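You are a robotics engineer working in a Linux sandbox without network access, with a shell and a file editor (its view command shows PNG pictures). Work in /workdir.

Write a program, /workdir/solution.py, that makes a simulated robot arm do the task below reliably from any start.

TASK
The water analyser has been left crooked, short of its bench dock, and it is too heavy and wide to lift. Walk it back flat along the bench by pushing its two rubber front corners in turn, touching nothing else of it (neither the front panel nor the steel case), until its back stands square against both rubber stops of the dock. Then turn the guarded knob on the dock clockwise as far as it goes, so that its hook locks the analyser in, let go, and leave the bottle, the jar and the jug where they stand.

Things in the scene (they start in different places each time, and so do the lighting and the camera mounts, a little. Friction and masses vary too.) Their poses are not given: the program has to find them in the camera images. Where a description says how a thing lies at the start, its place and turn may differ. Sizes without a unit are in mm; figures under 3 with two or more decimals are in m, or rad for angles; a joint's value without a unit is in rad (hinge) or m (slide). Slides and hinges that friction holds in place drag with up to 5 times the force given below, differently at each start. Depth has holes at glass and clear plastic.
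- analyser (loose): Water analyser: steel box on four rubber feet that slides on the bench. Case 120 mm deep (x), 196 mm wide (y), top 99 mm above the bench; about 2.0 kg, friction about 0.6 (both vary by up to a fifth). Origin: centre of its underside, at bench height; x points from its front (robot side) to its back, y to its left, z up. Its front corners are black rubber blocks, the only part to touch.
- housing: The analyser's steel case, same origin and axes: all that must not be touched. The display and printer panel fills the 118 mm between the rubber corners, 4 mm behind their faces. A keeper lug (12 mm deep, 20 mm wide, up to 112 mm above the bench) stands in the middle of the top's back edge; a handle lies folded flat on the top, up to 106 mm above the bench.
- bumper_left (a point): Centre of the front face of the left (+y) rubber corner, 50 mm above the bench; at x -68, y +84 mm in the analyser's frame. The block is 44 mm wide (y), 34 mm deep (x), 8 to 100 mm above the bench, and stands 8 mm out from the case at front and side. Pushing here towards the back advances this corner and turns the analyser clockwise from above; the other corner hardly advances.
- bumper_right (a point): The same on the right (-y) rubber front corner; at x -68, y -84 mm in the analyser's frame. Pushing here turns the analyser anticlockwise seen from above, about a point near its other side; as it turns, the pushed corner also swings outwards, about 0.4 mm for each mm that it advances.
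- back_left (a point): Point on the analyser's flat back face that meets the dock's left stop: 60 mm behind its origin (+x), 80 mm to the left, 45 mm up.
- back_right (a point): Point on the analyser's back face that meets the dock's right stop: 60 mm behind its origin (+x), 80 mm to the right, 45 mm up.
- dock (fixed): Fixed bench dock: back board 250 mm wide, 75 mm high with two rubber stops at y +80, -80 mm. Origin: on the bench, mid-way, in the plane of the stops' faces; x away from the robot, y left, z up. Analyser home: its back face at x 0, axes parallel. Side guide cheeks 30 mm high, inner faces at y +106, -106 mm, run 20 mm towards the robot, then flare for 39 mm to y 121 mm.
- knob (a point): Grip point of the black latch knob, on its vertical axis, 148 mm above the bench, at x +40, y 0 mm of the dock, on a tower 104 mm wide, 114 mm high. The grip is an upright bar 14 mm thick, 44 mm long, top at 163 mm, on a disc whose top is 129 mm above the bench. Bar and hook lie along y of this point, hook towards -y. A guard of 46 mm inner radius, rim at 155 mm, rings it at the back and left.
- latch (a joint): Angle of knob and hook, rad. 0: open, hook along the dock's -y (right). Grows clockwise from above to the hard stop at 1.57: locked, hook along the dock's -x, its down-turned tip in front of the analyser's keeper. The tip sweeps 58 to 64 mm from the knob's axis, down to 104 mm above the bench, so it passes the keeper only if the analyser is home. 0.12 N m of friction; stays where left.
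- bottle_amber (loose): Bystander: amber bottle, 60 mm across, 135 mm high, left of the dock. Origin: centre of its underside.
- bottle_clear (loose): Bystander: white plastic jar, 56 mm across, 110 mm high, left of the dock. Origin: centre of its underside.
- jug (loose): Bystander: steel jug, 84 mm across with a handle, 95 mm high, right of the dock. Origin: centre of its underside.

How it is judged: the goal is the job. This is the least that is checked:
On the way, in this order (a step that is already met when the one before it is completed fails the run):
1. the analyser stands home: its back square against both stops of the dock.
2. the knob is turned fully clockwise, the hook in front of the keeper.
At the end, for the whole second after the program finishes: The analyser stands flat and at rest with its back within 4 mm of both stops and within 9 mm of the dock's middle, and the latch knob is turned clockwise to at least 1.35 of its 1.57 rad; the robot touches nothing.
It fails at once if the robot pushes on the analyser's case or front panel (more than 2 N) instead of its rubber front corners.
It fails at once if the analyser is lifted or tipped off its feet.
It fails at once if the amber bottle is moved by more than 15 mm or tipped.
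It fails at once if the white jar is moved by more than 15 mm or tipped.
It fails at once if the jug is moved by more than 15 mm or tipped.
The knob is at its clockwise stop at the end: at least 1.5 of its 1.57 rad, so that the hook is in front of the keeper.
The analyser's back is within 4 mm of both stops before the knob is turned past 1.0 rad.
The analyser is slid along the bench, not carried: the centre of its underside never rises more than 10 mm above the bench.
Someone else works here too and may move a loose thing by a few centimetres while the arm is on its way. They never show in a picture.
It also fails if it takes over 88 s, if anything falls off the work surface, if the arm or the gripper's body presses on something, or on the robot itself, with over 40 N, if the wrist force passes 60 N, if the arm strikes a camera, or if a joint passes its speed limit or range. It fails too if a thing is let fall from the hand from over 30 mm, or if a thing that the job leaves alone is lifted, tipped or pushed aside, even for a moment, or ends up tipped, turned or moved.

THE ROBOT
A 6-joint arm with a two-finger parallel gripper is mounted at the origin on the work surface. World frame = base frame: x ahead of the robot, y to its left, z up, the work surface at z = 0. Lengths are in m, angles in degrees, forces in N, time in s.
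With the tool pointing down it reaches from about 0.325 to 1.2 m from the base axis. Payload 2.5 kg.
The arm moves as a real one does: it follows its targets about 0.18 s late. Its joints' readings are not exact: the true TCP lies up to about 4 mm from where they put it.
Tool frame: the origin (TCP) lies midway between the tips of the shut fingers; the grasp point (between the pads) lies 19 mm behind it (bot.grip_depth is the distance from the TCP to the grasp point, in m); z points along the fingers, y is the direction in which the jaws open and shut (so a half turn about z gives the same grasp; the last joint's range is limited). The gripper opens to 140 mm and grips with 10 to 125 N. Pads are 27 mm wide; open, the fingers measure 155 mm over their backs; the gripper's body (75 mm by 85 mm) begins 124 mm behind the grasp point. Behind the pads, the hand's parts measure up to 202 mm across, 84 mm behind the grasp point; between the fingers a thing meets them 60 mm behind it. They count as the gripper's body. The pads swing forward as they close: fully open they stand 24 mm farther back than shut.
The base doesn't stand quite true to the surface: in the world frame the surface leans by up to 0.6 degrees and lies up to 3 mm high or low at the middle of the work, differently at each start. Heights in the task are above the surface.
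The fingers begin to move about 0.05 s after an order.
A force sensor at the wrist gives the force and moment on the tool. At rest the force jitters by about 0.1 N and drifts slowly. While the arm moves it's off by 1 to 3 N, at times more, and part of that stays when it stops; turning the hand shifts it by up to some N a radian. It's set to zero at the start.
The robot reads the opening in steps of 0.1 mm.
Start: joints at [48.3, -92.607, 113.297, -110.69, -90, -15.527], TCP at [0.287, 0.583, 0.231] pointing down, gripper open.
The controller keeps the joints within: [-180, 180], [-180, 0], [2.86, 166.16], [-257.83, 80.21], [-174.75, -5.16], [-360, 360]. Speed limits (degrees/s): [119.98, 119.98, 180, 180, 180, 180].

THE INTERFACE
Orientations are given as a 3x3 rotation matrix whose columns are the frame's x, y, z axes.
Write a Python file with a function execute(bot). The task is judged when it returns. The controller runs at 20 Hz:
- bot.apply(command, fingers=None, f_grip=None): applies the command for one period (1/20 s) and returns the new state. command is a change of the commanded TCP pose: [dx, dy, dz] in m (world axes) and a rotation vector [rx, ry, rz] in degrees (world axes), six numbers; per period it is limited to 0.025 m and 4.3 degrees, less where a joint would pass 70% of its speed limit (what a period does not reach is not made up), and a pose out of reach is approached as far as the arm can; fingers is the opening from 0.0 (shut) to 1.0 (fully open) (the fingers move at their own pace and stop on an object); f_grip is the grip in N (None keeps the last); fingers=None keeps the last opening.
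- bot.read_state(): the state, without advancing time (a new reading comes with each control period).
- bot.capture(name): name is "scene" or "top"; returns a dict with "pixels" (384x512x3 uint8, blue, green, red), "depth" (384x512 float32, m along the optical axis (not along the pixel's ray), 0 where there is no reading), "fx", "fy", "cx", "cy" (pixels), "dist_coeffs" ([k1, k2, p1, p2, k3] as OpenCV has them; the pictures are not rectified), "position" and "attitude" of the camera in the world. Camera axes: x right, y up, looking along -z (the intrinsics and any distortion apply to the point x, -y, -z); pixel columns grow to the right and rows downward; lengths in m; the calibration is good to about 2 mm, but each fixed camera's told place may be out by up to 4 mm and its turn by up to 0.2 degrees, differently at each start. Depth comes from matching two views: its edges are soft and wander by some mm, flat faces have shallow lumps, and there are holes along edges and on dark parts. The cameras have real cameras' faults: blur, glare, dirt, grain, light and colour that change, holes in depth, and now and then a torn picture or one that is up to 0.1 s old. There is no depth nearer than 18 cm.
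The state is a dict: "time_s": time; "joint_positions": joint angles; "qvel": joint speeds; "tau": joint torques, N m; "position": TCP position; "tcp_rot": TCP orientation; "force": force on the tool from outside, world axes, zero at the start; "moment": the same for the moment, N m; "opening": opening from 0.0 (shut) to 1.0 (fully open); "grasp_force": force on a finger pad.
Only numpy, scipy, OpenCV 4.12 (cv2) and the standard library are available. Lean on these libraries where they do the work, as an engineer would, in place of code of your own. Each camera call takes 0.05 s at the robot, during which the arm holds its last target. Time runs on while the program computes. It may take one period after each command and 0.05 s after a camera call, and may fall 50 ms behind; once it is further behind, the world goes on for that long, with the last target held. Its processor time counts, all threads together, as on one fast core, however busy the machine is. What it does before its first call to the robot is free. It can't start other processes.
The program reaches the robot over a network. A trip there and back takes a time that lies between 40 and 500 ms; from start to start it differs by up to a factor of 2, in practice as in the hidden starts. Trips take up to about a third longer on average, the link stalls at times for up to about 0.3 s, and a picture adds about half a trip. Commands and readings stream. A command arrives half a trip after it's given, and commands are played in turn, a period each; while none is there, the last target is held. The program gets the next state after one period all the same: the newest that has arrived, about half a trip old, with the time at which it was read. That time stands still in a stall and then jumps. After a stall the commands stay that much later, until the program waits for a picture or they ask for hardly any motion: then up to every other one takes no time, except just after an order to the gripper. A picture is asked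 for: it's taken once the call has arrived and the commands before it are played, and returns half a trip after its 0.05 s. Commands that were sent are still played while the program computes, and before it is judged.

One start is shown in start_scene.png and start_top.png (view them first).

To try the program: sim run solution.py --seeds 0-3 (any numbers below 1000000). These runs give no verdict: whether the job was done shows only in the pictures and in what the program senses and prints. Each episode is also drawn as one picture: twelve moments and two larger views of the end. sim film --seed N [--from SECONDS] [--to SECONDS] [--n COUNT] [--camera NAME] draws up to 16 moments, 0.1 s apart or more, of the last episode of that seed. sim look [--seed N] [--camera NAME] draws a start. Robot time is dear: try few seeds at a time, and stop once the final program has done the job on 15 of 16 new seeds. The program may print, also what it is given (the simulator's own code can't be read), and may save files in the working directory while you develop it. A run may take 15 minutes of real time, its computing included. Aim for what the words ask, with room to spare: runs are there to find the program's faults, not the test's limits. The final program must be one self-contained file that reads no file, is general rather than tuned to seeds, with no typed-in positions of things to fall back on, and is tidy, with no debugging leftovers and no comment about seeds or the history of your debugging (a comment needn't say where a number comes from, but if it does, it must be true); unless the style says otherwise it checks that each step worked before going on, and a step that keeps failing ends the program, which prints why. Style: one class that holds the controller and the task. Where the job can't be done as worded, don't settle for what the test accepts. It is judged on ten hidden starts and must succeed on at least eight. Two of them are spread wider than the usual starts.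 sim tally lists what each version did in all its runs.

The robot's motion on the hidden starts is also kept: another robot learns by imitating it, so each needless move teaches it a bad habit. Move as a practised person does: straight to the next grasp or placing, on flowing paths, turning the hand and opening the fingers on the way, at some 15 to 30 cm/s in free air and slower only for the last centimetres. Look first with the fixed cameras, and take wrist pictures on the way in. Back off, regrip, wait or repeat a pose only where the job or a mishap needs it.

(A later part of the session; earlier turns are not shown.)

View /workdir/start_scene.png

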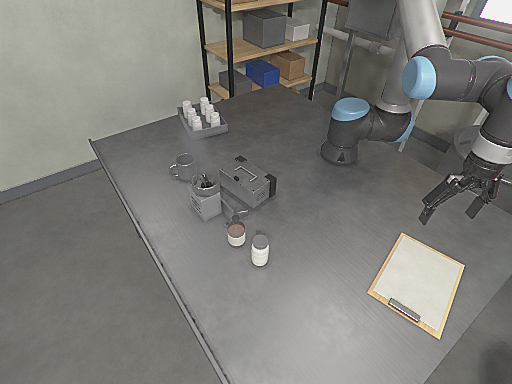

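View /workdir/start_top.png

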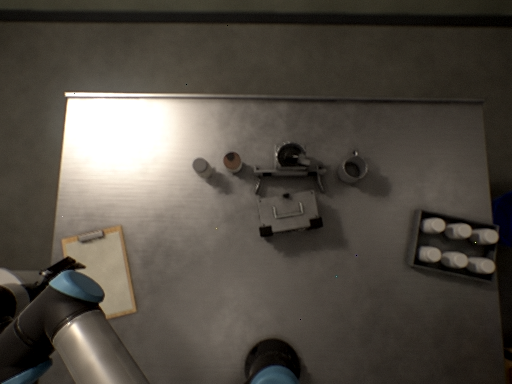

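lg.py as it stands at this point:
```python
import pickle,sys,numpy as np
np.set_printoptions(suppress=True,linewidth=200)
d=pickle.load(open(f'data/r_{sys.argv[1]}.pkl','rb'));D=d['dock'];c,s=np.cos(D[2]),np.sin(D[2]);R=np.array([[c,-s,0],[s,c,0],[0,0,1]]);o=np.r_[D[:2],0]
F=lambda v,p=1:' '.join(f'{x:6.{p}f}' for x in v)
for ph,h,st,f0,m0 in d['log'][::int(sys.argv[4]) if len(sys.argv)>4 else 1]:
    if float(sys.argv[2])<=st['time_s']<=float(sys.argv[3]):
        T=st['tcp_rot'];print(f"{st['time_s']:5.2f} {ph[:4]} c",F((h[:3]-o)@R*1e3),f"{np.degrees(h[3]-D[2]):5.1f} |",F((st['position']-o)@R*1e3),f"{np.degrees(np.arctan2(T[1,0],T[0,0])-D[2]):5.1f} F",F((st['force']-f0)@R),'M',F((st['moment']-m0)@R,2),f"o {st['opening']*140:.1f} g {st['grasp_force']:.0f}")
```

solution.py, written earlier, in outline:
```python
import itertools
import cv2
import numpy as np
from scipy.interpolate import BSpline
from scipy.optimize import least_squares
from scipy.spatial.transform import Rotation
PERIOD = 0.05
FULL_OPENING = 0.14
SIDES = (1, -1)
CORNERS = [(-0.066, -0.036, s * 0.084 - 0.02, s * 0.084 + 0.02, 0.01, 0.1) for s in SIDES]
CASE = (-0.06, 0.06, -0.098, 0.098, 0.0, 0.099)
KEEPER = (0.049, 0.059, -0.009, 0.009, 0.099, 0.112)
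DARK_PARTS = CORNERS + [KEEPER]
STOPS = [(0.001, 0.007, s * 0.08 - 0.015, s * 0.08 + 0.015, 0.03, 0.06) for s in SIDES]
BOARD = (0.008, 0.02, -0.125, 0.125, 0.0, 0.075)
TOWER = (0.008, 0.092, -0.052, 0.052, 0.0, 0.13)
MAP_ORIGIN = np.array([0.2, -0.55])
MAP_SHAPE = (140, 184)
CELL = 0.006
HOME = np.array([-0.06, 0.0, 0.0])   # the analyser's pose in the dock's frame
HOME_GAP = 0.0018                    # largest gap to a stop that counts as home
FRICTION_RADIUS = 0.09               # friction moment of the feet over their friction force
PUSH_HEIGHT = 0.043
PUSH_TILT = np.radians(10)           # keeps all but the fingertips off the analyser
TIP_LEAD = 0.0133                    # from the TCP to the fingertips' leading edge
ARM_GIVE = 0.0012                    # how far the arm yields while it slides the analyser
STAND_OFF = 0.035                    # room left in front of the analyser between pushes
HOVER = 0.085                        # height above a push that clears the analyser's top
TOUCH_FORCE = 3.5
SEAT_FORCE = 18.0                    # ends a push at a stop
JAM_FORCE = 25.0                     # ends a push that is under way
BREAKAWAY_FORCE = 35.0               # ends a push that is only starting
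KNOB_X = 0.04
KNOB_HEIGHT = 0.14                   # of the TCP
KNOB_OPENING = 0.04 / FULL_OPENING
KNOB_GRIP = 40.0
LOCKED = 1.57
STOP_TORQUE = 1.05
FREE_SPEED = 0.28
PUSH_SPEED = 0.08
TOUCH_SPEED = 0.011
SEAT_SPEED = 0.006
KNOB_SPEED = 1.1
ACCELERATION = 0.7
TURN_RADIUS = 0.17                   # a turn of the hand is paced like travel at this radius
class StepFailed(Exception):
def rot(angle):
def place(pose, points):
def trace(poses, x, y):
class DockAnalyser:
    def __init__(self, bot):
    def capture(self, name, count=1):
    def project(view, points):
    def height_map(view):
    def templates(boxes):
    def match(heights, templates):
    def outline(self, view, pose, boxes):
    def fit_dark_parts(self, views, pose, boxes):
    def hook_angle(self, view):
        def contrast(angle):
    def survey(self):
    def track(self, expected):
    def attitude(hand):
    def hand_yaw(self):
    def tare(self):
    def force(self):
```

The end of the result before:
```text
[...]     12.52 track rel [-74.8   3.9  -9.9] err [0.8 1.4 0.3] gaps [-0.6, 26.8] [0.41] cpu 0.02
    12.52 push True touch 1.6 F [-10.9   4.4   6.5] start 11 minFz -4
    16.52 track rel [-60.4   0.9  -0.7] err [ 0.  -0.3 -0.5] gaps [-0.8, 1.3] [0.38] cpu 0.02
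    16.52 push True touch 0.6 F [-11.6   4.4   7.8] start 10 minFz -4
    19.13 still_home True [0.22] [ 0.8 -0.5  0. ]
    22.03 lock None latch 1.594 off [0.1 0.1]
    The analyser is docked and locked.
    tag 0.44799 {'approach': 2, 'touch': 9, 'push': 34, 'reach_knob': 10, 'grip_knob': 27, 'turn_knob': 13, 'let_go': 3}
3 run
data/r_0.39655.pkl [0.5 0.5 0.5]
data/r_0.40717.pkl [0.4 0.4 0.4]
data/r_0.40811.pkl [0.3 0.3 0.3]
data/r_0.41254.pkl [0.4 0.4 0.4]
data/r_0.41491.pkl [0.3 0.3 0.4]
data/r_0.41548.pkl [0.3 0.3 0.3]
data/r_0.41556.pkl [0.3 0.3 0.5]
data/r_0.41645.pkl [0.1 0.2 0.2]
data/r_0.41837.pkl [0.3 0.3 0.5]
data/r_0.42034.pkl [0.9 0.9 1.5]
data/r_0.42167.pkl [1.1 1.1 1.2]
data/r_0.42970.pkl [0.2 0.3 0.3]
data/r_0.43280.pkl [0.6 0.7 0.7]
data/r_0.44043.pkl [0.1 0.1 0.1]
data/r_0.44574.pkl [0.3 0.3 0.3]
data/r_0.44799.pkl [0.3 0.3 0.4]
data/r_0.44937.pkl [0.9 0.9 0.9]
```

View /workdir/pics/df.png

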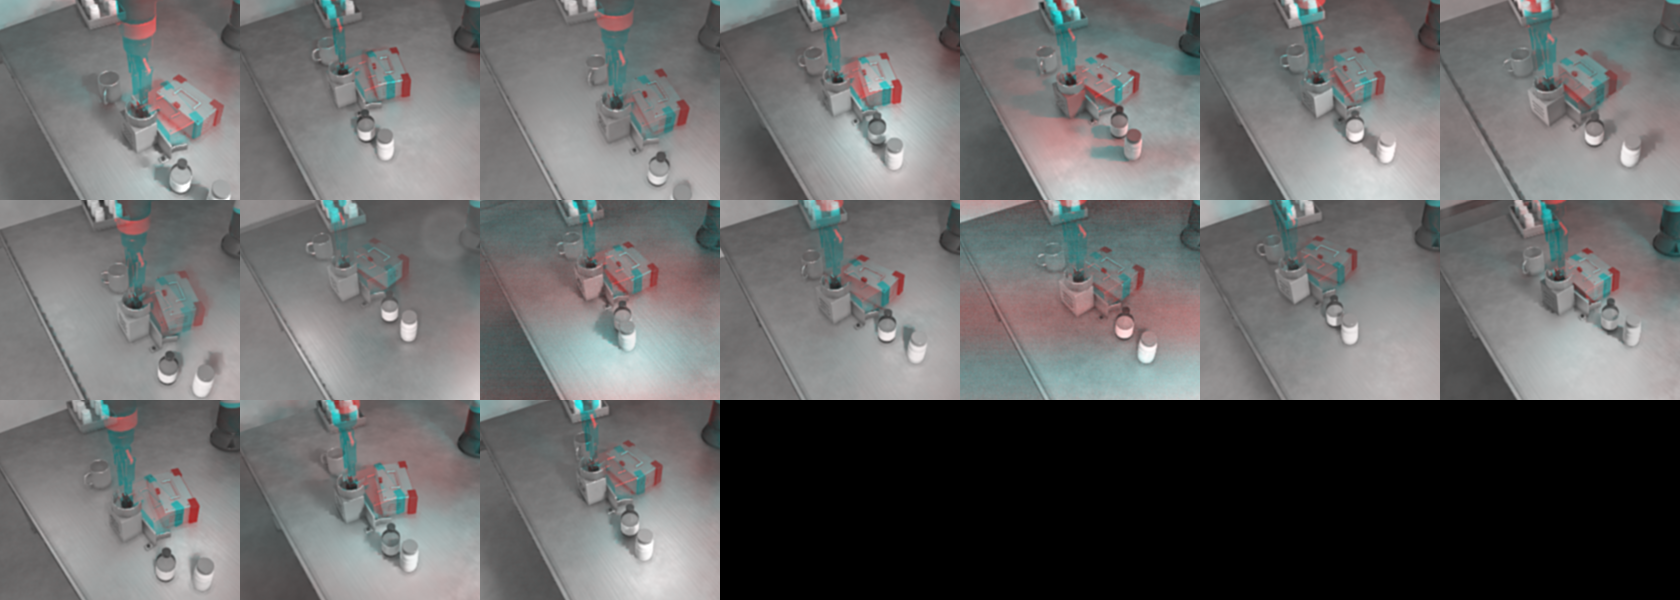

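```bash
cd /workdir; cat > ck.py <<'E'
import pickle,sys,numpy as np
from solution import rot
for t in sys.argv[1:]:
    d=pickle.load(open(f'data/r_{t}.pkl','rb'));H=[];free=0
    for ph,h,st,f0,m0 in d['log']:
        T=st['tcp_rot'];F=(st['force']-f0)@T;M=(st['moment']-m0)@T
        if ph=='push' and F[0]<-12: H.append((M[1]+.0135*F[2])/F[0])
        if ph in('touch','reach_knob') and st['grasp_force']==0: free=max(free,np.linalg.norm(F))
    Y=[((d['pics'][n-1][1]['position'][:2]-a[:2])@rot(a[2]))[1]*1e3 for e,n,a in d['ev'] if e=='push']
    print(t,'lever',np.percentile(H,[0,50,100]).round(3),'free force %.1f'%free,'tip y',np.round(Y))
E
python3 ck.py 0.41491 0.43280 0.44799 0.41645 0.44574 0.40811 0.41837; python3 lg.py 0.41491 3.6 14 4;  python3 lg.py 0.40811 12.5 17 4; sim film --seed 52 --from 4 --to 22 --n 16
```

```text
0.41491 lever [0.349 0.351 0.357] free force 3.4 tip y [ 87. -87.]
0.43280 lever [0.366 0.372 0.382] free force 2.4 tip y [ 87. -87.  87.]
0.44799 lever [0.359 0.365 0.373] free force 3.3 tip y [-86.  86. -86.]
0.41645 lever [0.33  0.358 0.37 ] free force 2.7 tip y [-86.  85.]
0.44574 lever [0.361 0.367 0.375] free force 3.1 tip y [-86.  86. -86.]
0.40811 lever [0.366 0.371 0.378] free force 2.6 tip y [-86.  86. -87.]
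0.41837 lever [0.356 0.361 0.367] free force 3.5 tip y [ 87. -86.  84.]
 3.76 touc c -261.8   75.1  128.0  11.3 | -262.0   76.0  128.5  11.4 F   -0.0    0.8    0.3 M   0.08  -0.03   0.02 o 0.0 g 0
 3.96 touc c -261.2   75.0  114.8  11.3 | -261.7   75.1  127.0  11.4 F    0.1    1.2    1.4 M   0.10  -0.02   0.02 o 0.0 g 0
 4.16 touc c -256.5   75.3   75.9  11.3 | -260.4   74.8  111.1  11.4 F   -0.1    0.4    2.2 M   0.10  -0.01   0.02 o 0.0 g 0
 4.36 touc c -245.0   76.4   46.6  11.3 | -254.7   75.1   74.8  11.3 F    0.0   -0.2    0.2 M   0.10   0.03   0.02 o 0.0 g 0
 4.56 touc c -236.6   77.2   40.7  11.3 | -244.7   76.3   48.7  11.3 F   -0.2    1.0   -0.1 M   0.09   0.00   0.02 o 0.0 g 0
 4.69 touc c -234.0   77.7   40.5  11.3 | -239.1   77.0   42.7  11.3 F    0.2    0.8    0.2 M   0.10  -0.04   0.02 o 0.0 g 0
 4.69 touc c -234.0   77.7   40.5  11.3 | -239.1   77.0   42.7  11.3 F    0.2    0.8    0.2 M   0.10  -0.04   0.02 o 0.0 g 0
 5.16 touc c -233.0   78.3   40.9  11.3 | -234.1   77.7   40.6  11.3 F   -0.3    0.9    0.5 M   0.10  -0.01   0.02 o 0.0 g 0
 5.36 touc c -231.0   79.5   41.6  11.3 | -233.4   78.1   40.8  11.3 F   -0.1    0.7    0.5 M   0.10  -0.00   0.02 o 0.0 g 0
 5.56 touc c -229.0   80.7   42.4  11.3 | -231.6   79.1   41.4  11.3 F   -0.1    0.8    0.6 M   0.09  -0.01   0.02 o 0.0 g 0
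 5.76 touc c -227.0   81.8   43.1  11.3 | -229.6   80.3   42.1  11.3 F   -0.2    0.8    0.8 M   0.10  -0.01   0.01 o 0.0 g 0
 5.96 touc c -225.0   83.0   43.8  11.3 | -227.6   81.5   42.9  11.3 F   -0.4    0.8    0.2 M   0.09  -0.00   0.02 o 0.0 g 0
 6.15 touc c -223.0   84.2   44.5  11.3 | -225.9   82.5   43.4  11.3 F   -4.5   -3.0   -0.7 M  -1.25   1.44  -0.20 o 0.0 g 2
 6.36 push c -219.3   86.0   44.6  10.4 | -224.3   84.0   43.8  11.3 F   -4.1   -0.7   -3.2 M  -0.47   1.53  -0.04 o 0.0 g 2
 6.56 push c -208.5   90.8   44.5   7.1 | -221.3   85.7   43.9  10.6 F   -5.7    1.0   -3.0 M   0.10   2.04   0.09 o -0.0 g 2
 6.75 push c -196.9   95.0   44.4   3.7 | -213.0   89.5   43.8   8.1 F   -5.9    2.0   -3.1 M   0.55   2.09   0.18 o -0.0 g 2
 6.96 push c -185.1   98.5   44.3   0.4 | -201.4   94.0   43.7   4.7 F   -4.1    2.9   -3.4 M   0.67   1.97   0.18 o -0.0 g 2
 7.16 push c -173.2  101.4   44.2  -3.0 | -189.7   97.8   43.5   1.4 F   -5.4    2.3   -2.8 M   0.81   1.96   0.17 o -0.0 g 2
 7.36 push c -161.1  103.5   44.0  -6.4 | -177.8  100.9   43.4  -2.0 F   -5.1    3.0   -3.9 M   0.93   1.89   0.17 o -0.0 g 2
 7.56 push c -148.9  105.0   43.9  -9.8 | -165.7  103.2   43.3  -5.4 F   -5.4    3.8   -3.0 M   1.08   1.86   0.18 o -0.0 g 2
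 7.76 push c -141.7  105.5   43.8 -11.8 | -153.6  104.9   43.2  -8.7 F   -4.8    3.9   -3.0 M   1.14   1.80   0.16 o -0.0 g 2
 7.96 push c -138.9  105.6   43.6 -12.5 | -144.8  105.7   43.0 -11.1 F   -4.7    4.1   -2.8 M   1.29   1.78   0.18 o -0.0 g 2
 8.16 push c -138.0  105.6   43.6 -12.8 | -140.7  105.9   43.0 -12.3 F   -5.6    3.6   -1.1 M   1.17   1.97   0.13 o -0.0 g 3
 8.36 push c -137.3  105.6   43.5 -12.9 | -139.2  106.0   42.9 -12.7 F   -6.1    3.6   -0.1 M   1.23   2.12   0.15 o -0.0 g 3
 8.56 push c -136.4  105.7   43.4 -13.2 | -138.3  106.0   42.8 -12.9 F   -7.0    3.8    0.3 M   1.31   2.21   0.13 o -0.0 g 3
 8.76 push c -135.5  105.7   43.4 -13.5 | -137.3  106.0   42.8 -13.2 F   -7.3    4.1    1.2 M   1.38   2.27   0.16 o -0.0 g 4
 8.96 push c -134.5  105.7   43.4 -13.7 | -136.4  106.1   42.8 -13.4 F   -7.0    4.3    1.6 M   1.44   2.31   0.15 o -0.0 g 4
 9.16 push c -133.6  105.7   43.4 -14.0 | -135.8  106.1   42.6 -13.7 F  -16.2    5.5   10.0 M   1.66   4.86   0.08 o -0.0 g 8
 9.54 touc c -135.7  106.2   42.9 -14.1 | -135.9  106.3   42.6 -14.1 F   -7.9    3.3    5.1 M   0.98   2.40   0.05 o -0.0 g 4
 9.74 touc c -148.7  106.9   42.9 -14.0 | -137.0  106.4   42.8 -14.1 F    0.4    0.7    0.6 M   0.26  -0.13   0.02 o 0.0 g 0
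 9.94 touc c -172.6   89.9   43.0 -13.9 | -151.3  104.9   43.1 -14.0 F    0.2    1.4    0.3 M   0.40  -0.05   0.04 o -0.0 g 0
10.13 touc c -189.6   43.2   43.0 -13.9 | -172.0   86.1   43.1 -13.9 F    0.9    3.1    1.2 M   0.45   0.03   0.05 o -0.0 g 0
10.34 touc c -201.9   -9.2   43.0 -13.9 | -189.1   39.9   43.1 -13.8 F   -0.6   -0.3    0.1 M   0.31   0.01   0.02 o 0.0 g 0
10.54 touc c -203.9  -45.7   43.0 -13.9 | -200.6   -9.8   43.0 -13.9 F   -1.0    0.3   -0.1 M   0.18   0.04   0.00 o 0.0 g 0
10.74 touc c -189.9  -57.8   42.6 -13.9 | -201.3  -43.7   43.0 -13.9 F   -1.0   -0.0    0.5 M   0.14   0.08   0.00 o 0.0 g 0
10.94 touc c -182.9  -59.2   42.1 -13.9 | -190.1  -56.4   42.6 -13.9 F   -0.2    0.3   -0.0 M   0.22  -0.06   0.01 o 0.0 g 0
11.14 touc c -181.5  -59.7   42.2 -13.9 | -183.5  -59.0   42.1 -13.9 F    0.2    1.2    0.4 M   0.27  -0.04   0.02 o 0.0 g 0
11.34 touc c -179.5  -60.9   42.9 -13.9 | -181.3  -59.8   42.3 -13.9 F   -0.5    1.0    0.5 M   0.28  -0.01   0.04 o 0.0 g 0
11.54 touc c -177.6  -62.2   43.6 -13.9 | -179.4  -61.0   43.0 -13.9 F   -0.0    0.8    0.0 M   0.28  -0.02   0.03 o 0.0 g 0
11.73 push c -175.6  -63.5   44.4 -13.9 | -177.9  -61.9   43.3 -13.9 F   -5.1    3.4    0.9 M   1.20   1.66   0.14 o -0.0 g 3
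11.94 push c -170.9  -67.2   44.3 -12.1 | -176.2  -63.3   43.6 -13.7 F   -6.0    1.7   -2.2 M   0.60   2.04  -0.01 o 0.0 g 3
12.14 push c -161.0  -74.1   44.2  -8.6 | -170.7  -67.4   43.5 -11.7 F   -4.9    0.6   -3.8 M   0.15   2.08  -0.08 o 0.0 g 2
12.34 push c -153.4  -78.8   44.1  -6.0 | -161.7  -73.7   43.5  -8.6 F   -5.3   -0.1   -4.3 M   0.05   1.93  -0.06 o -0.0 g 2
12.54 push c -145.5  -83.2   43.9  -3.3 | -153.7  -78.6   43.4  -5.8 F   -5.8    1.2   -2.9 M   0.26   1.90  -0.00 o -0.0 g 2
12.74 push c -141.5  -85.3   43.8  -2.0 | -146.4  -82.7   43.3  -3.4 F   -4.7    0.9   -2.5 M   0.33   1.78   0.04 o -0.0 g 2
12.94 push c -139.8  -86.1   43.7  -1.5 | -142.4  -84.8   43.2  -2.1 F   -5.7    1.2   -1.1 M   0.38   2.00   0.08 o -0.0 g 3
13.14 push c -138.9  -86.6   43.6  -1.2 | -140.6  -85.8   43.1  -1.5 F   -6.6    1.3   -0.3 M   0.39   2.15   0.07 o -0.0 g 3
13.34 push c -138.1  -86.9   43.6  -0.9 | -139.6  -86.3   43.1  -1.2 F   -7.0    1.7    0.8 M   0.39   2.25   0.06 o -0.0 g 3
13.54 push c -137.3  -87.3   43.5  -0.6 | -138.8  -86.7   43.1  -0.9 F   -7.1    1.5    1.2 M   0.39   2.31   0.07 o -0.0 g 3
13.74 push c -136.5  -87.7   43.5  -0.4 | -138.3  -86.9   42.8  -0.7 F  -17.4    4.7   10.5 M   1.42   5.16   0.29 o -0.0 g 8
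12.77 touc c -145.8   86.8   42.7  -1.5 | -138.9   87.3   42.2  -1.6 F   -1.3    0.1    0.2 M   0.17   0.81   0.03 o -0.0 g 1
12.97 touc c -167.5   71.6   42.9  -1.2 | -147.3   85.9   42.7  -1.5 F    1.6    0.1    0.2 M   0.16  -0.05   0.02 o -0.0 g 0
13.17 touc c -176.9   26.6   43.0  -1.1 | -165.7   69.5   43.1  -1.2 F    0.6    0.9    1.7 M   0.23   0.09   0.05 o -0.0 g 0
13.37 touc c -177.8  -28.7   43.0  -1.1 | -175.1   26.9   43.3  -1.1 F    0.1    0.0    0.7 M   0.10   0.06   0.03 o -0.0 g 0
13.57 touc c -173.4  -70.7   43.0  -1.1 | -176.7  -26.1   43.2  -1.1 F   -0.6   -1.8   -0.8 M  -0.03   0.05  -0.01 o -0.0 g 0
13.76 touc c -157.7  -83.2   42.7  -1.1 | -172.6  -65.0   43.1  -1.1 F   -0.3   -1.2   -0.1 M  -0.12   0.09  -0.02 o 0.0 g 0
13.97 touc c -149.3  -83.3   42.2  -1.1 | -158.9  -81.0   42.7  -1.1 F    0.3   -0.3    0.3 M  -0.01  -0.02   0.00 o -0.0 g 0
14.17 touc c -147.4  -83.1   42.0  -1.1 | -150.3  -83.1   42.3  -1.1 F    0.7   -0.1    0.4 M   0.05  -0.01   0.01 o -0.0 g 0
14.37 touc c -146.5  -83.4   42.2  -1.1 | -147.7  -83.2   42.1  -1.1 F    0.8   -0.0    0.9 M   0.07   0.02   0.01 o -0.0 g 0
14.57 touc c -145.6  -83.7   42.6  -1.1 | -146.6  -83.4   42.2  -1.1 F    0.5   -0.2    0.8 M   0.06   0.01   0.01 o -0.0 g 0
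14.77 touc c -144.6  -84.1   42.9  -1.1 | -145.6  -83.7   42.5  -1.1 F    0.6   -0.3    0.7 M   0.06   0.02   0.00 o -0.0 g 0
14.97 touc c -143.7  -84.4   43.2  -1.1 | -144.7  -84.1   42.8  -1.1 F    0.8   -0.3    0.9 M   0.07   0.01   0.02 o -0.0 g 0
15.16 touc c -142.8  -84.8   43.5  -1.1 | -143.8  -84.4   43.1  -1.1 F    0.7    0.0    0.7 M   0.05   0.02   0.00 o -0.0 g 0
15.37 touc c -141.9  -85.1   43.8  -1.1 | -142.8  -84.8   43.5  -1.1 F    0.7    0.0    0.9 M   0.06   0.02   0.01 o -0.0 g 0
15.56 touc c -140.9  -85.5   44.1  -1.1 | -142.2  -85.0   43.6  -1.1 F   -2.0    1.3    0.9 M   0.56   0.90   0.12 o -0.0 g 1
15.77 push c -139.7  -85.9   44.2  -0.9 | -141.8  -85.2   43.5  -1.1 F   -8.1    3.5    3.5 M   1.33   2.82   0.28 o -0.0 g 4
15.97 push c -138.7  -86.3   44.3  -0.6 | -140.9  -85.6   43.5  -0.9 F  -10.5    2.3    5.7 M   0.99   3.56   0.22 o -0.0 g 6
16.16 push c -137.9  -86.6   44.3  -0.3 | -139.9  -86.1   43.5  -0.6 F  -11.4    1.7    5.8 M   0.67   3.78   0.15 o -0.0 g 6
16.37 push c -137.0  -87.0   44.4  -0.1 | -139.1  -86.5   43.5  -0.3 F  -11.3    1.1    5.2 M   0.39   3.84   0.10 o 0.0 g 6
16.56 push c -136.1  -87.3   44.4   0.2 | -138.6  -86.7   43.4  -0.1 F  -20.9    2.2   13.5 M   0.81   6.52   0.19 o 0.0 g 11
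16.95 reac c -142.2  -86.5   44.0   0.2 | -139.2  -86.6   43.5   0.2 F   -4.8    0.4    2.6 M   0.31   1.83   0.06 o 0.0 g 3
picture: /workdir/pics/part_0_52.png
```

View /workdir/pics/part_0_52.png

```bash
cd /workdir; cat solution.py; awk 'length>120' solution.py
```

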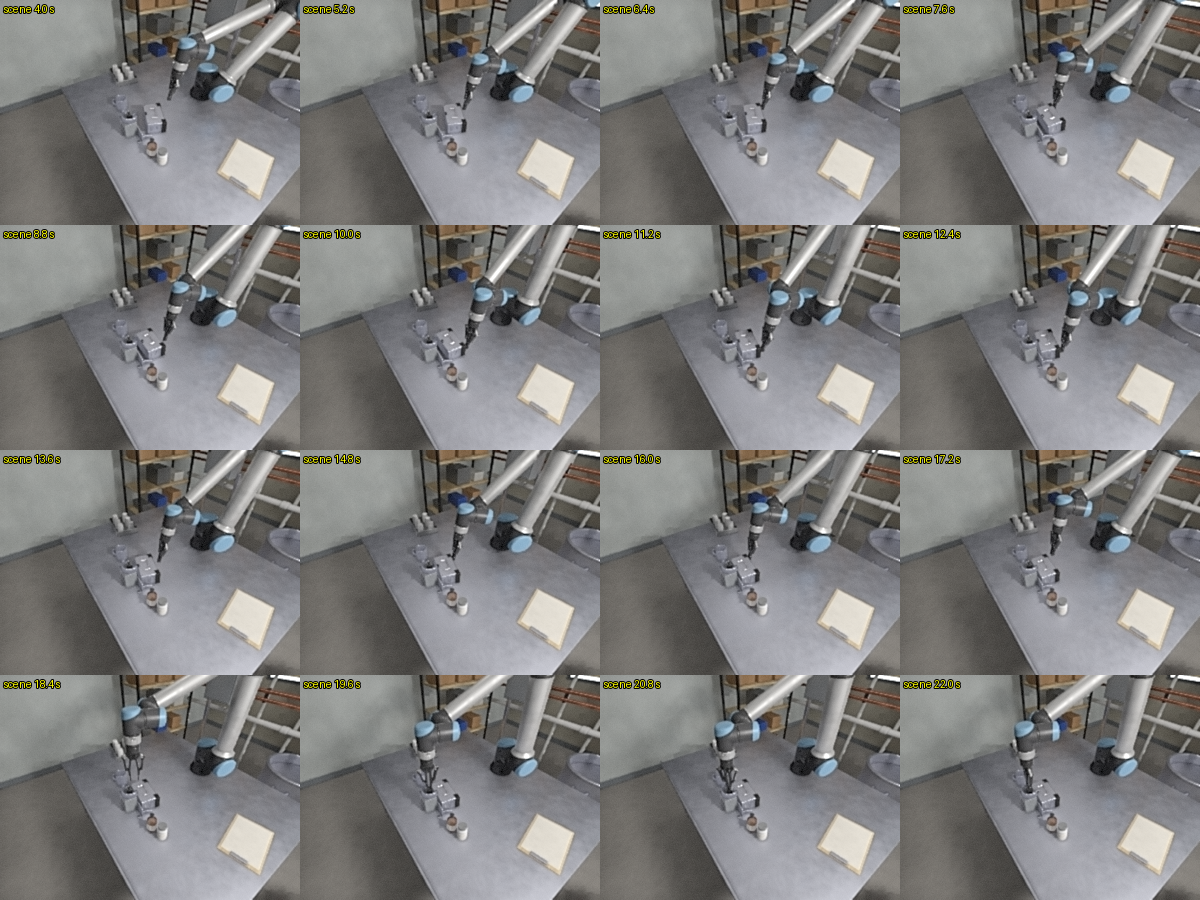

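```text
"""Walk the water analyser into its dock by its rubber corners, then lock the latch.

Units are m, rad, N and s. A planar pose is (x, y, yaw). A hand pose is
(x, y, z, yaw, tilt): the TCP, the heading of the tool's x axis, and how far the
fingertips lead the wrist along that heading. A side is +1 (left) or -1 (right).
A box is (x0, x1, y0, y1, z0, z1) in the frame of the thing it belongs to.
"""
import itertools

import cv2
import numpy as np
from scipy.interpolate import BSpline
from scipy.optimize import least_squares
from scipy.spatial.transform import Rotation

PERIOD = 0.05
FULL_OPENING = 0.14
SIDES = (1, -1)

# Shapes as the cameras see them.
CORNERS = [(-0.066, -0.036, s * 0.084 - 0.02, s * 0.084 + 0.02, 0.01, 0.1) for s in SIDES]
CASE = (-0.06, 0.06, -0.098, 0.098, 0.0, 0.099)
KEEPER = (0.049, 0.059, -0.009, 0.009, 0.099, 0.112)
DARK_PARTS = CORNERS + [KEEPER]
STOPS = [(0.001, 0.007, s * 0.08 - 0.015, s * 0.08 + 0.015, 0.03, 0.06) for s in SIDES]
BOARD = (0.008, 0.02, -0.125, 0.125, 0.0, 0.075)
TOWER = (0.008, 0.092, -0.052, 0.052, 0.0, 0.13)

# Height map of the bench in front of the robot.
MAP_ORIGIN = np.array([0.2, -0.55])
MAP_SHAPE = (140, 184)
CELL = 0.006

# Pushing.
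HOME = np.array([-0.06, 0.0, 0.0])   # the analyser's pose in the dock's frame
HOME_GAP = 0.0018                    # largest gap to a stop that counts as home
FRICTION_RADIUS = 0.09               # friction moment of the feet over their friction force
PUSH_HEIGHT = 0.043
PUSH_TILT = np.radians(10)           # keeps all but the fingertips off the analyser
TIP_LEAD = 0.0133                    # from the TCP to the fingertips' leading edge
ARM_GIVE = 0.0012                    # how far the arm yields while it slides the analyser
STAND_OFF = 0.035                    # room left in front of the analyser between pushes
HOVER = 0.085                        # height above a push that clears the analyser's top
TOUCH_FORCE = 3.5
SEAT_FORCE = 18.0                    # ends a push at a stop
JAM_FORCE = 25.0                     # ends a push that is under way
BREAKAWAY_FORCE = 35.0               # ends a push that is only starting

# Latch.
KNOB_X = 0.04
KNOB_HEIGHT = 0.14                   # of the TCP
KNOB_OPENING = 0.04 / FULL_OPENING
KNOB_GRIP = 40.0
LOCKED = 1.57
STOP_TORQUE = 1.05

# Pace.
FREE_SPEED = 0.28
PUSH_SPEED = 0.08
TOUCH_SPEED = 0.011
SEAT_SPEED = 0.006
KNOB_SPEED = 1.1
ACCELERATION = 0.7
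TURN_RADIUS = 0.17                   # a turn of the hand is paced like travel at this radius


class StepFailed(Exception):
    """A step of the job did not work and cannot be put right."""


def rot(angle):
    c, s = np.cos(angle), np.sin(angle)
    return np.array([[c, -s], [s, c]])


def place(pose, points):
    """Points (2D or 3D) of the frame at `pose`, in the frame that the pose is given in."""
    points = np.array(points, float)
    points[..., :2] = points[..., :2] @ rot(pose[2]).T + pose[:2]
    return points


def trace(poses, x, y):
    """Where the body point (x, y) lies at each of the poses."""
    c, s = np.cos(poses[..., 2]), np.sin(poses[..., 2])
    return np.stack([poses[..., 0] + c * x - s * y, poses[..., 1] + s * x + c * y], -1)


class DockAnalyser:
    """The controller and the task."""

    def __init__(self, bot):
        cv2.setNumThreads(1)
        self.analyser_templates = self.templates([CASE] + CORNERS)
        self.dock_templates = self.templates([BOARD, TOWER])
        self.search_grid = np.array(list(itertools.product(range(-5, 6), repeat=3)), np.float32)
        self.camera_shift = {"top": np.zeros(3), "scene": np.zeros(3)}
        self.touch_offset = 0.0      # how much farther the arm finds a corner than the cameras do
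        self.touch_doubt = 0.008     # how far short of a corner the fingertips start to feel for it
        self.off_axis = np.zeros(2)  # from the knob's axis to the TCP that holds it
        self.analyser = self.dock = self.latch = None
        self.top_score = self.scene_score = None
        self.bot = bot
        self.state = bot.read_state()
        self.hand = np.r_[self.state["position"], self.hand_yaw(), 0.0]
        self.tare()

    # ---------------------------------------------------------------- seeing

    def capture(self, name, count=1):
        """A view from a camera; of several pictures it takes the median, which drops grain and tears."""
        pictures = [self.bot.capture(name) for _ in range(count)]
        self.state = self.bot.read_state()
        view = dict(pictures[-1])
        view["position"] = view["position"] + self.camera_shift[name]
        view["matrix"] = np.array([[view["fx"], 0, view["cx"]], [0, view["fy"], view["cy"]], [0, 0, 1]])
        greys = [cv2.cvtColor(p["pixels"].astype(np.float32), cv2.COLOR_BGR2GRAY) for p in pictures]
        view["grey"] = cv2.GaussianBlur(np.median(greys, 0), (0, 0), 0.6)
        return view

    @staticmethod
    def project(view, points):
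        local = (points - view["position"]) @ view["attitude"] * [1, -1, -1]
        zero = np.zeros(3)
        return cv2.projectPoints(local, zero, zero, view["matrix"], view["dist_coeffs"])[0][:, 0]

    @staticmethod
    def height_map(view):
        """Heights above the bench on a grid; the bench itself sets the depth's scale."""
        rows, cols = np.nonzero(view["depth"])
        flat = cv2.undistortPoints(np.c_[cols, rows].astype(np.float32)[:, None],
                                   view["matrix"], view["dist_coeffs"])[:, 0]
        local = np.c_[flat, np.ones(len(flat))] * view["depth"][rows, cols, None]
        rays = np.einsum("ij,nj->ni", view["attitude"] * [1, -1, -1], local)
        scale = -rays[:, 2] / view["position"][2]
        points = view["position"] + rays / np.median(scale[abs(scale - 1) < 0.04])
        cells = np.round((points[:, :2] - MAP_ORIGIN) / CELL).astype(int)
        keep = ((cells >= 0) & (cells < MAP_SHAPE)).all(1) & (points[:, 2] < 0.18)
        heights = np.zeros(MAP_SHAPE)
        np.maximum.at(heights, tuple(cells[keep].T), points[keep, 2])
        return heights.astype(np.float32)

    @staticmethod
    def templates(boxes):
        """Height maps of a thing at a range of yaws, each with a mask that includes a rim of bench."""
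        axis = np.arange(-26, 27) * CELL
        grid = np.dstack(np.meshgrid(axis, axis, indexing="ij"))
        result = []
        for yaw in np.radians(np.arange(-52, 53, 4)):
            x, y = np.moveaxis(grid @ rot(yaw), -1, 0)
            outside = [np.max([b[0] - x, x - b[1], b[2] - y, y - b[3]], 0) for b in boxes]
            heights = np.max([b[5] * np.clip(0.5 - d / CELL, 0, 1) for b, d in zip(boxes, outside)], 0)
            result.append((yaw, heights.astype(np.float32), (np.min(outside, 0) < 0.02).astype(np.float32)))
        return result

    @staticmethod
    def match(heights, templates):
        """The rough pose at which the templates fit the height map best."""
        fits = []
        for yaw, template, mask in templates:
            misfit, _, at, _ = cv2.minMaxLoc(cv2.matchTemplate(heights, template, cv2.TM_SQDIFF, mask=mask))
            centre = MAP_ORIGIN + (np.array(at[::-1]) + len(template) // 2) * CELL
            fits.append((misfit / np.sum(template ** 2), *centre, yaw))
        return np.array(min(fits)[1:])

    def outline(self, view, pose, boxes):
        """Points a pixel apart on the boxes' silhouettes, their outward image normals, and which are in view."""
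        points, normals = [], []
        for box in boxes:
            vertices = np.array(list(itertools.product(box[:2], box[2:4], box[4:])))
            pixels = self.project(view, place(pose, vertices))
            hull = cv2.convexHull(pixels.astype(np.float32), returnPoints=False).ravel()
            for i, j in zip(hull, np.roll(hull, -1)):
                du, dv = pixels[j] - pixels[i]
                length = np.hypot(du, dv)
                along = np.linspace(vertices[i], vertices[j], 2 * round(length) + 1)[1::2]
                points.extend(along)
                normals.extend([(dv / length, -du / length)] * len(along))
        points, normals = np.array(points), np.array(normals)
        world = place(pose, points)
        seen = cv2.remap(view["depth"], self.project(view, world)[None].astype(np.float32), None, cv2.INTER_NEAREST)[0]
        visible = (seen == 0) | (seen > (view["position"] - world) @ view["attitude"][:, 2] - 0.05)
        return points, normals, visible

    def fit_dark_parts(self, views, pose, boxes):
        """Refine a pose so that the boxes cover dark patches. Returns it and a score: the contrast seen."""
        for step in (0.0025, 0.0008, 0.00025):
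            steps = np.array([step, step, step / 0.12])
            outer, inner = [], []
            for view in views:
                points, normals, visible = self.outline(view, pose, boxes)
                pixels = self.project(view, place(pose, points))
                slopes = [self.project(view, place(pose + d, points)) - pixels for d in np.diag(steps)]
                trials = pixels + np.einsum("gk,knc->gnc", self.search_grid, slopes)
                for samples, at in ((outer, trials + normals), (inner, trials - normals)):
                    samples.append(visible * cv2.remap(view["grey"], at.astype(np.float32), None, cv2.INTER_LINEAR))
            outer, inner = np.hstack(outer), np.hstack(inner)
            best = np.mean(np.sqrt(outer) - np.sqrt(inner), 1).argmax()
            pose = pose + self.search_grid[best] * steps
        return pose, np.mean((outer[best] - inner[best]) / (outer[best] + inner[best] + 1))

    def hook_angle(self, view):
        """The latch angle at which the hook shows best as a light bar."""
        strips = [(x, -r, 0.122) for x in (-0.0095, -0.0035, 0.0035, 0.0095) for r in np.linspace(0.026, 0.059, 12)]

        def contrast(angle):
            pixels = self.project(view, place(np.r_[trace(self.dock, KNOB_X, 0), self.dock[2] - angle], strips))
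            greys = cv2.remap(view["grey"], pixels.reshape(4, -1, 2).astype(np.float32), None, cv2.INTER_LINEAR)
            return greys.mean(1) @ [-1, 1, 1, -1]

        return max(np.arange(0, 0.4, 0.02), key=contrast)

    def survey(self):
        """Find the dock, the latch and the analyser, and bring the two cameras into agreement."""
        for _ in range(3):
            top = self.capture("top", 3)
            heights = self.height_map(top)
            self.dock, dock_score = self.fit_dark_parts([top], self.match(heights, self.dock_templates), STOPS)
            rough = self.match(heights, self.analyser_templates)
            self.analyser, self.top_score = self.fit_dark_parts([top], rough, DARK_PARTS)
            if min(dock_score, self.top_score) > 0.12 and np.linalg.norm((self.in_dock() - HOME)[:2]) < 0.25:
                break
        else:
            raise StepFailed("cannot find the dock with the analyser in front of it")
        self.latch = self.hook_angle(top)
        aside, score = self.fit_dark_parts([self.capture("scene")], self.analyser, DARK_PARTS)
        if score > 0.08 and abs(aside[2] - self.analyser[2]) < 0.04:
            self.scene_score = score
            disagreement = (aside - self.analyser) * [1, 1, 0]
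            self.camera_shift = {"top": 0.4 * disagreement, "scene": -0.6 * disagreement}
            self.dock += self.camera_shift["top"]
            self.analyser += self.camera_shift["top"]

    def track(self, expected):
        """Find the analyser again. A poor or surprising sighting must be confirmed by another."""
        for _ in range(4):
            top = self.capture("top")
            pose, score = self.fit_dark_parts([top], expected, DARK_PARTS)
            if score < 0.65 * self.top_score:
                views = [top, self.capture("scene")]
                guesses = (expected, self.match(self.height_map(top), self.analyser_templates))
                pose, score = max((self.fit_dark_parts(views, g, DARK_PARTS) for g in guesses), key=lambda f: f[1])
            if score > 0.25 * self.top_score:
                if (abs(pose - expected) < [0.005, 0.005, 0.05]).all():
                    self.analyser = pose
                    return
                expected = pose
        raise StepFailed("lost sight of the analyser")

    # ---------------------------------------------------------------- moving

    @staticmethod
    def attitude(hand):
        return Rotation.from_euler("ZYX", [hand[3], -hand[4], np.pi])

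    def hand_yaw(self):
        return np.arctan2(self.state["tcp_rot"][1, 0], self.state["tcp_rot"][0, 0])

    def tare(self):
        self.force_zero, self.moment_zero = self.state["force"], self.state["moment"]

    def force(self):
        return self.state["force"] - self.force_zero

    def ahead(self, vectors):
        """The vectors' component along the hand's heading."""
        return vectors[..., :2] @ rot(self.hand[3])[:, 0]

    def command(self, hand, fingers=None, grip=None):
        turn = (self.attitude(hand) * self.attitude(self.hand).inv()).as_rotvec(degrees=True)
        self.state = self.bot.apply(np.r_[hand[:3] - self.hand[:3], turn], fingers, grip)
        self.hand = np.array(hand)

    def hold(self, periods, fingers=None):
        for _ in range(periods):
            self.command(self.hand, fingers)

    def curve(self, *controls):
        """A smooth path of hand poses from the present one to the last control, drawn by the others."""
        controls = np.array([self.hand, *controls])
        degree = min(3, len(controls) - 1)
        knots = np.r_[[0] * degree, np.linspace(0, 1, len(controls) - degree + 1), [1] * degree]
        return BSpline(knots, controls, degree)(np.linspace(0, 1, 200))

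    @staticmethod
    def pace(path, limit):
        """One hand pose per period along a path, from rest to rest, within the speed limit at each point."""
        moves = np.diff(path, axis=0) * [1, 1, 1, TURN_RADIUS, TURN_RADIUS]
        lengths = np.linalg.norm(moves, axis=1) + 1e-9
        bend = np.linalg.norm(np.diff(moves / lengths[:, None], axis=0), axis=1) / lengths[1:]
        cornering = np.maximum(np.sqrt(ACCELERATION / (bend + 1e-9)), PUSH_SPEED)
        near_base = 0.62 * np.hypot(path[:, 0], path[:, 1])
        squared = np.minimum(np.r_[0, cornering, 0], np.minimum(limit, near_base)) ** 2
        ramp = 2 * ACCELERATION * np.r_[0, np.cumsum(lengths)]
        squared = np.minimum(np.minimum.accumulate(squared - ramp) + ramp,
                             np.minimum.accumulate((squared + ramp)[::-1])[::-1] - ramp)
        speeds = np.sqrt(np.maximum(squared, 1e-10))
        times = np.r_[0, np.cumsum(2 * lengths / (speeds[1:] + speeds[:-1]))]
        ticks = np.linspace(0, times[-1], int(times[-1] / PERIOD) + 2)[1:]
        return np.column_stack([np.interp(ticks, times, column) for column in path.T])

    def travel(self, controls, arrival=FREE_SPEED, fingers=None):
        """Move through free air, easing to the arrival speed. The fingers move once above the analyser's top."""
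        path = self.curve(*controls)
        to_go = np.linalg.norm(path[:, :3] - path[-1, :3], axis=1)
        for hand in self.pace(path, np.minimum(arrival + 7 * to_go, FREE_SPEED)):
            self.command(hand, fingers if hand[2] > CASE[5] else None)
            if np.linalg.norm(self.force()) > 45:
                raise StepFailed("the hand met something on its way")

    # ---------------------------------------------------------------- walking the analyser

    def in_dock(self):
        """The analyser's pose in the dock's frame."""
        offset = self.analyser - self.dock
        return np.r_[offset[:2] @ rot(self.dock[2]), offset[2]]

    def in_world(self, poses):
        return place(self.dock, poses) + [0, 0, self.dock[2]]

    @staticmethod
    def gap(poses, side):
        """Distance from the analyser's back to the stop on this side, for poses in the dock's frame."""
        return -np.maximum(*(trace(poses, 0.06, side * y)[..., 0] for y in STOPS[0][2:4]))

    @staticmethod
    def slide(pose, side, slant, length, count):
        """Poses of the analyser while a corner is pushed `length` on, by a force `slant` inwards of square."""
        corner = np.array([-0.068, side * 0.084])
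        fx, fy = np.cos(slant), -side * np.sin(slant)
        pivot = np.array([-fy, fx]) * FRICTION_RADIUS ** 2 / (corner[0] * fy - corner[1] * fx)
        poses = np.empty((count, 3))
        poses[:, :2] = place(pose, pivot)
        poses[:, 2] = pose[2] - side * length / np.hypot(*(corner - pivot)) * np.arange(count) / (count - 1)
        return np.column_stack([trace(poses, *-pivot), poses[:, 2]])

    @staticmethod
    def cheek_room(poses, side):
        """Distance from the analyser's back edge on this side to the guide cheek; negative if it cuts in."""
        x, y = np.moveaxis(trace(poses, 0.06, side * 0.098), -1, 0)
        return np.maximum(np.interp(x, [-0.059, -0.02], [0.121, 0.106]) - side * y, -0.061 - x)

    def plan_cost(self, strokes, pose, side):
        """Residuals of a walk: end at home, clear the cheeks and stops, push squarely, swing little."""
        strokes = strokes.reshape(-1, 2)
        walk = []
        for slant, length in strokes:
            walk.append(self.slide(pose, side, slant, length, 13)[1:])
            pose, side = walk[-1][-1], -side
        walk = np.array(walk)
        ends = walk[:, -1]
        cost = [(pose - HOME) / [0.001, 0.002, 0.01], (strokes[:, 0] - 0.1) / 0.25, ends[:, 2] / 0.15]
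        for s in SIDES:
            cost.append(np.minimum(self.cheek_room(walk, s) - 0.005, 0).ravel() / 0.002)
            cost.append(np.minimum(self.gap(ends, s), 0) / 0.001)
        return np.concatenate(cost)

    def plan(self, sides):
        """The side, slant and length of the first stroke of the best walk home that starts on one of the sides."""
        walks = []
        for side in sides:
            previous = np.inf
            for count in range(1, 7):
                fit = least_squares(self.plan_cost, np.tile([0.1, 0.02], count), args=(self.in_dock(), side),
                                    bounds=(np.tile([-0.3, 0.0], count), np.tile([0.55, 0.14], count)),
                                    x_scale=np.tile([0.3, 0.02], count), ftol=1e-2, max_nfev=15)
                cost = fit.cost + count
                walks.append((cost, side, *fit.x[:2]))
                if fit.cost < 1 or cost > previous:
                    break
                previous = cost
        return min(walks)[1:]

    def at_corner(self, poses, side, back=0.0, up=0.0):
        """Hand poses with the fingertips `back` short of a rubber corner of the analyser at `poses`."""
        tip = trace(poses, -0.068 - TIP_LEAD + self.touch_offset - back, side * 0.086)
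        return np.stack(np.broadcast_arrays(tip[..., 0], tip[..., 1], PUSH_HEIGHT + up, poses[..., 2], PUSH_TILT), -1)

    def approach(self, side):
        """Come to hover in front of a corner with the fingers shut, and see whether the analyser has moved."""
        above = self.at_corner(self.analyser, side, STAND_OFF, HOVER)
        middle = (self.hand + 3 * above) / 4
        middle[2] = self.hand[2]
        self.travel([middle, above], 0.05, fingers=0.0)
        self.track(self.analyser)
        self.tare()

    def touch(self, side, way):
        """Come to a corner by a way of (side, back, up) points and feel for it. Returns whether it was met."""
        # The fingertips land outwards, as the corner will swing, and rising: the arm
        # sags under a level push, which would wedge the corner down on the bench.
        corner = self.at_corner(self.analyser, side)
        landing = np.r_[rot(corner[3]) @ [1, side * 0.35], 0.33, 0, 0]
        speed = np.clip(1.5 * self.gap(self.in_dock(), side), 0.004, TOUCH_SPEED)
        controls = [self.at_corner(self.analyser, *point) for point in way]
        self.travel(controls + [corner - self.touch_doubt * landing], speed)
        for _ in range(int((self.touch_doubt + 0.016) / (speed * PERIOD))):
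            self.command(self.hand + speed * PERIOD * landing)
            self.let_arm_catch_up(0.004, TOUCH_FORCE)
            past = self.ahead(self.state["position"] - corner[:3])
            if past > -self.touch_doubt - 0.003 and np.linalg.norm(self.force()) > TOUCH_FORCE:
                self.touch_offset += past
                self.touch_doubt = 0.003
                return True
        return False

    def push(self, side, slant, length):
        """Lead the touched corner along its arc, right onto its stop if the stroke ends near it.

        Returns whether the analyser was brought up against something.
        """
        start = self.in_dock()
        if self.gap(self.slide(start, side, slant, length, 2)[-1], side) < 0.006:
            length += 0.014
        poses = self.slide(start, side, slant, max(length, 0.006), 300)
        stroke = self.at_corner(self.in_world(poses), side, -ARM_GIVE)
        done = min(np.searchsorted(self.ahead(stroke - self.hand), 0), len(poses) - 3)
        poses, stroke = poses[done:], stroke[done:] - stroke[done] + self.hand

        to_stop = self.gap(poses, side) - 0.0015
        to_cheek = np.minimum(*(self.cheek_room(poses, s) for s in SIDES))
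        gone, to_go = (np.linalg.norm(stroke[:, :2] - stroke[end, :2], axis=1) for end in (0, -1))
        limit = np.min([SEAT_SPEED + 7 * to_stop, np.maximum(20 * to_cheek, 0.012),
                        0.02 + 10 * np.minimum(gone, to_go)], 0)
        most = np.where(to_stop < 0.002, SEAT_FORCE, np.where(gone < 0.008, BREAKAWAY_FORCE, JAM_FORCE))
        rise, blocked = 0.0, False
        for hand in self.pace(stroke, np.clip(limit, SEAT_SPEED, PUSH_SPEED)):
            at = np.linalg.norm(stroke - hand, axis=1).argmin()
            rise = np.clip(rise + 0.0001 * (self.force()[2] - 3) * PERIOD, -0.0015, 0.0015)
            self.command(hand + [0, 0, rise, 0, 0])
            if to_stop[at] < 0:
                self.let_arm_catch_up(0.003, SEAT_FORCE)
            blocked = -self.ahead(self.force()) > most[at]
            if blocked:
                self.command(np.r_[self.state["position"][:2], self.hand[2] - 0.0005, self.hand[3:]])
                break
        self.hold(1 if blocked else 4)
        self.track(self.in_world(poses[np.linalg.norm((stroke - self.hand)[:, :2], axis=1).argmin()]))
        return blocked

    def let_arm_catch_up(self, lead, force):
        """Keep the target within `lead` of the arm until `force` is felt, in case the link is late."""
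        for _ in range(8):
            if -self.ahead(self.force()) > force or self.ahead(self.hand[:3] - self.state["position"]) < lead:
                return
            self.hold(1)

    def at_stop(self, side):
        """Whether a blocked push ended at this side's stop. If so, that corrects the dock's place."""
        gap = self.gap(self.in_dock(), side)
        if gap > 0.004:
            return False
        self.dock[:2] = trace(self.dock, -np.clip(gap, -0.0015, 0.0015), 0)
        return True

    def walk_home(self):
        """Push the corners in turn until the analyser is against both stops. Returns the side pushed last."""
        self.approach(self.plan(SIDES)[0])
        side, slant, length = self.plan(SIDES)
        way = [(side, STAND_OFF, HOVER), (side, STAND_OFF)]
        for _ in range(10):
            touched = self.touch(side, way)
            if not touched:
                self.track(self.analyser)
            blocked = touched and self.push(side, slant, length)
            seated = blocked and self.at_stop(side)
            if seated and max(self.gap(self.in_dock(), s) for s in SIDES) < HOME_GAP:
                return side
            as_planned = seated or (touched and not blocked)
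            last = side
            side, slant, length = self.plan([-last] if as_planned else SIDES)
            way = [] if side == last else [(last, STAND_OFF), (0, STAND_OFF), (side, STAND_OFF), (side, 0.015)]
        raise StepFailed("the analyser would not go home")

    # ---------------------------------------------------------------- locking

    def comply(self, turn=0.0, fingers=0.0):
        """One period gripping the knob and turning it clockwise about its axis.

        The hand gives way to the force on it, and that force also tells on which side the axis really lies.
        """
        force = self.force()
        shift = np.clip(force * [0.0002, 0.0002, 0.00005], -0.01, 0.01) * PERIOD
        off_axis = self.off_axis + 0.00018 * turn * np.array([-force[1], force[0]])
        self.off_axis = rot(-turn) @ off_axis
        shift[:2] += self.off_axis - off_axis
        self.command(self.hand + np.r_[shift, -turn, 0], fingers, KNOB_GRIP)

    def latch_at(self, yaw):
        """The latch angle when the hand that holds the knob has this yaw."""
        return self.dock[2] + np.pi / 2 - yaw

    def reach_knob(self, side):
        """From the corner pushed last, over the analyser and down astride the knob's bar."""
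        felt = self.touch_offset - self.gap(self.in_dock(), side)
        grasp = np.r_[trace(self.dock, KNOB_X + felt, 0), KNOB_HEIGHT, self.dock[2] + np.pi / 2 - self.latch, 0]
        self.travel([self.at_corner(self.analyser, side, 0.025),
                     self.at_corner(self.analyser, side, 0.025, 0.06),
                     self.at_corner(self.analyser, side, 0.025, 0.13) + [0, 0, 0, 0.3, 0],
                     grasp + [0, 0, 0.07, 0, 0], grasp + [0, 0, 0.04, 0, 0], grasp], 0.02, KNOB_OPENING)

    def still_home(self):
        """False if the scene camera, which sees past the hand at the knob, shows that the analyser has moved."""
        if self.scene_score is None:
            self.hold(3)
            return True
        for _ in range(2):
            pose, score = self.fit_dark_parts([self.capture("scene")], self.analyser, CORNERS)
            moved = np.linalg.norm(trace(pose, -0.068, 0.084) - trace(self.analyser, -0.068, 0.084))
            if score > 0.4 * self.scene_score and moved < 0.008:
                return True
        return False

    def grip_knob(self):
        """Close gently on the bar and let it centre the hand. Returns whether the bar is held."""
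        self.tare()
        for width in np.interp(range(40), [0, 2, 8, 9], [0.03, 0.02, 0.01, 0.0]):
            self.comply(fingers=width / FULL_OPENING)
            held = self.state["grasp_force"] > KNOB_GRIP / 2 and 0.008 < self.state["opening"] * FULL_OPENING < 0.02
            if held and np.linalg.norm(self.force()[:2]) < 15:
                return True
        return False

    def turn_knob(self):
        """Turn clockwise until the knob resists. Returns whether that was at its locked stop."""
        speed = 0.0
        for _ in range(160):
            to_go = LOCKED - self.latch_at(self.hand[3])
            ease = np.interp(np.linalg.norm(self.force()[:2]), [10, 30], [1, 0.1])
            speed = min(speed + 2 * PERIOD, ease * KNOB_SPEED, max(0.2, 5 * to_go))
            self.comply(speed * PERIOD)
            if (self.state["moment"] - self.moment_zero)[2] > STOP_TORQUE:
                return self.latch_at(self.hand_yaw()) > LOCKED - 0.05
            if to_go < -0.3:
                break
        return False

    def turn_knob_back(self):
        for turn in np.diff(np.linspace(self.latch_at(self.hand[3]), self.latch, 40)):
            self.comply(turn)

    def let_go(self):
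        for _ in range(30):
            self.hold(1, KNOB_OPENING)
            if self.state["opening"] > KNOB_OPENING / 2:
                self.travel([self.hand + [0, 0, 0.055, 0, 0]])
                return
        raise StepFailed("the fingers would not open")

    def lock(self):
        """Turn the knob that the fingers are astride. Returns what went wrong, or None."""
        if not self.still_home():
            return "the analyser did not stay home"
        if not self.grip_knob():
            return "could not grip the knob"
        if not self.turn_knob():
            self.turn_knob_back()
            return "the knob would not turn to its stop"
        return None

    # ---------------------------------------------------------------- the job

    def run(self):
        try:
            self.survey()
            for _ in range(2):
                self.reach_knob(self.walk_home())
                fault = self.lock()
                self.let_go()
                if fault is None:
                    print("The analyser is docked and locked.")
                    return
            raise StepFailed(fault)
        except StepFailed as failure:
            print("Stopped:", failure)


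def execute(bot):
    DockAnalyser(bot).run()
```

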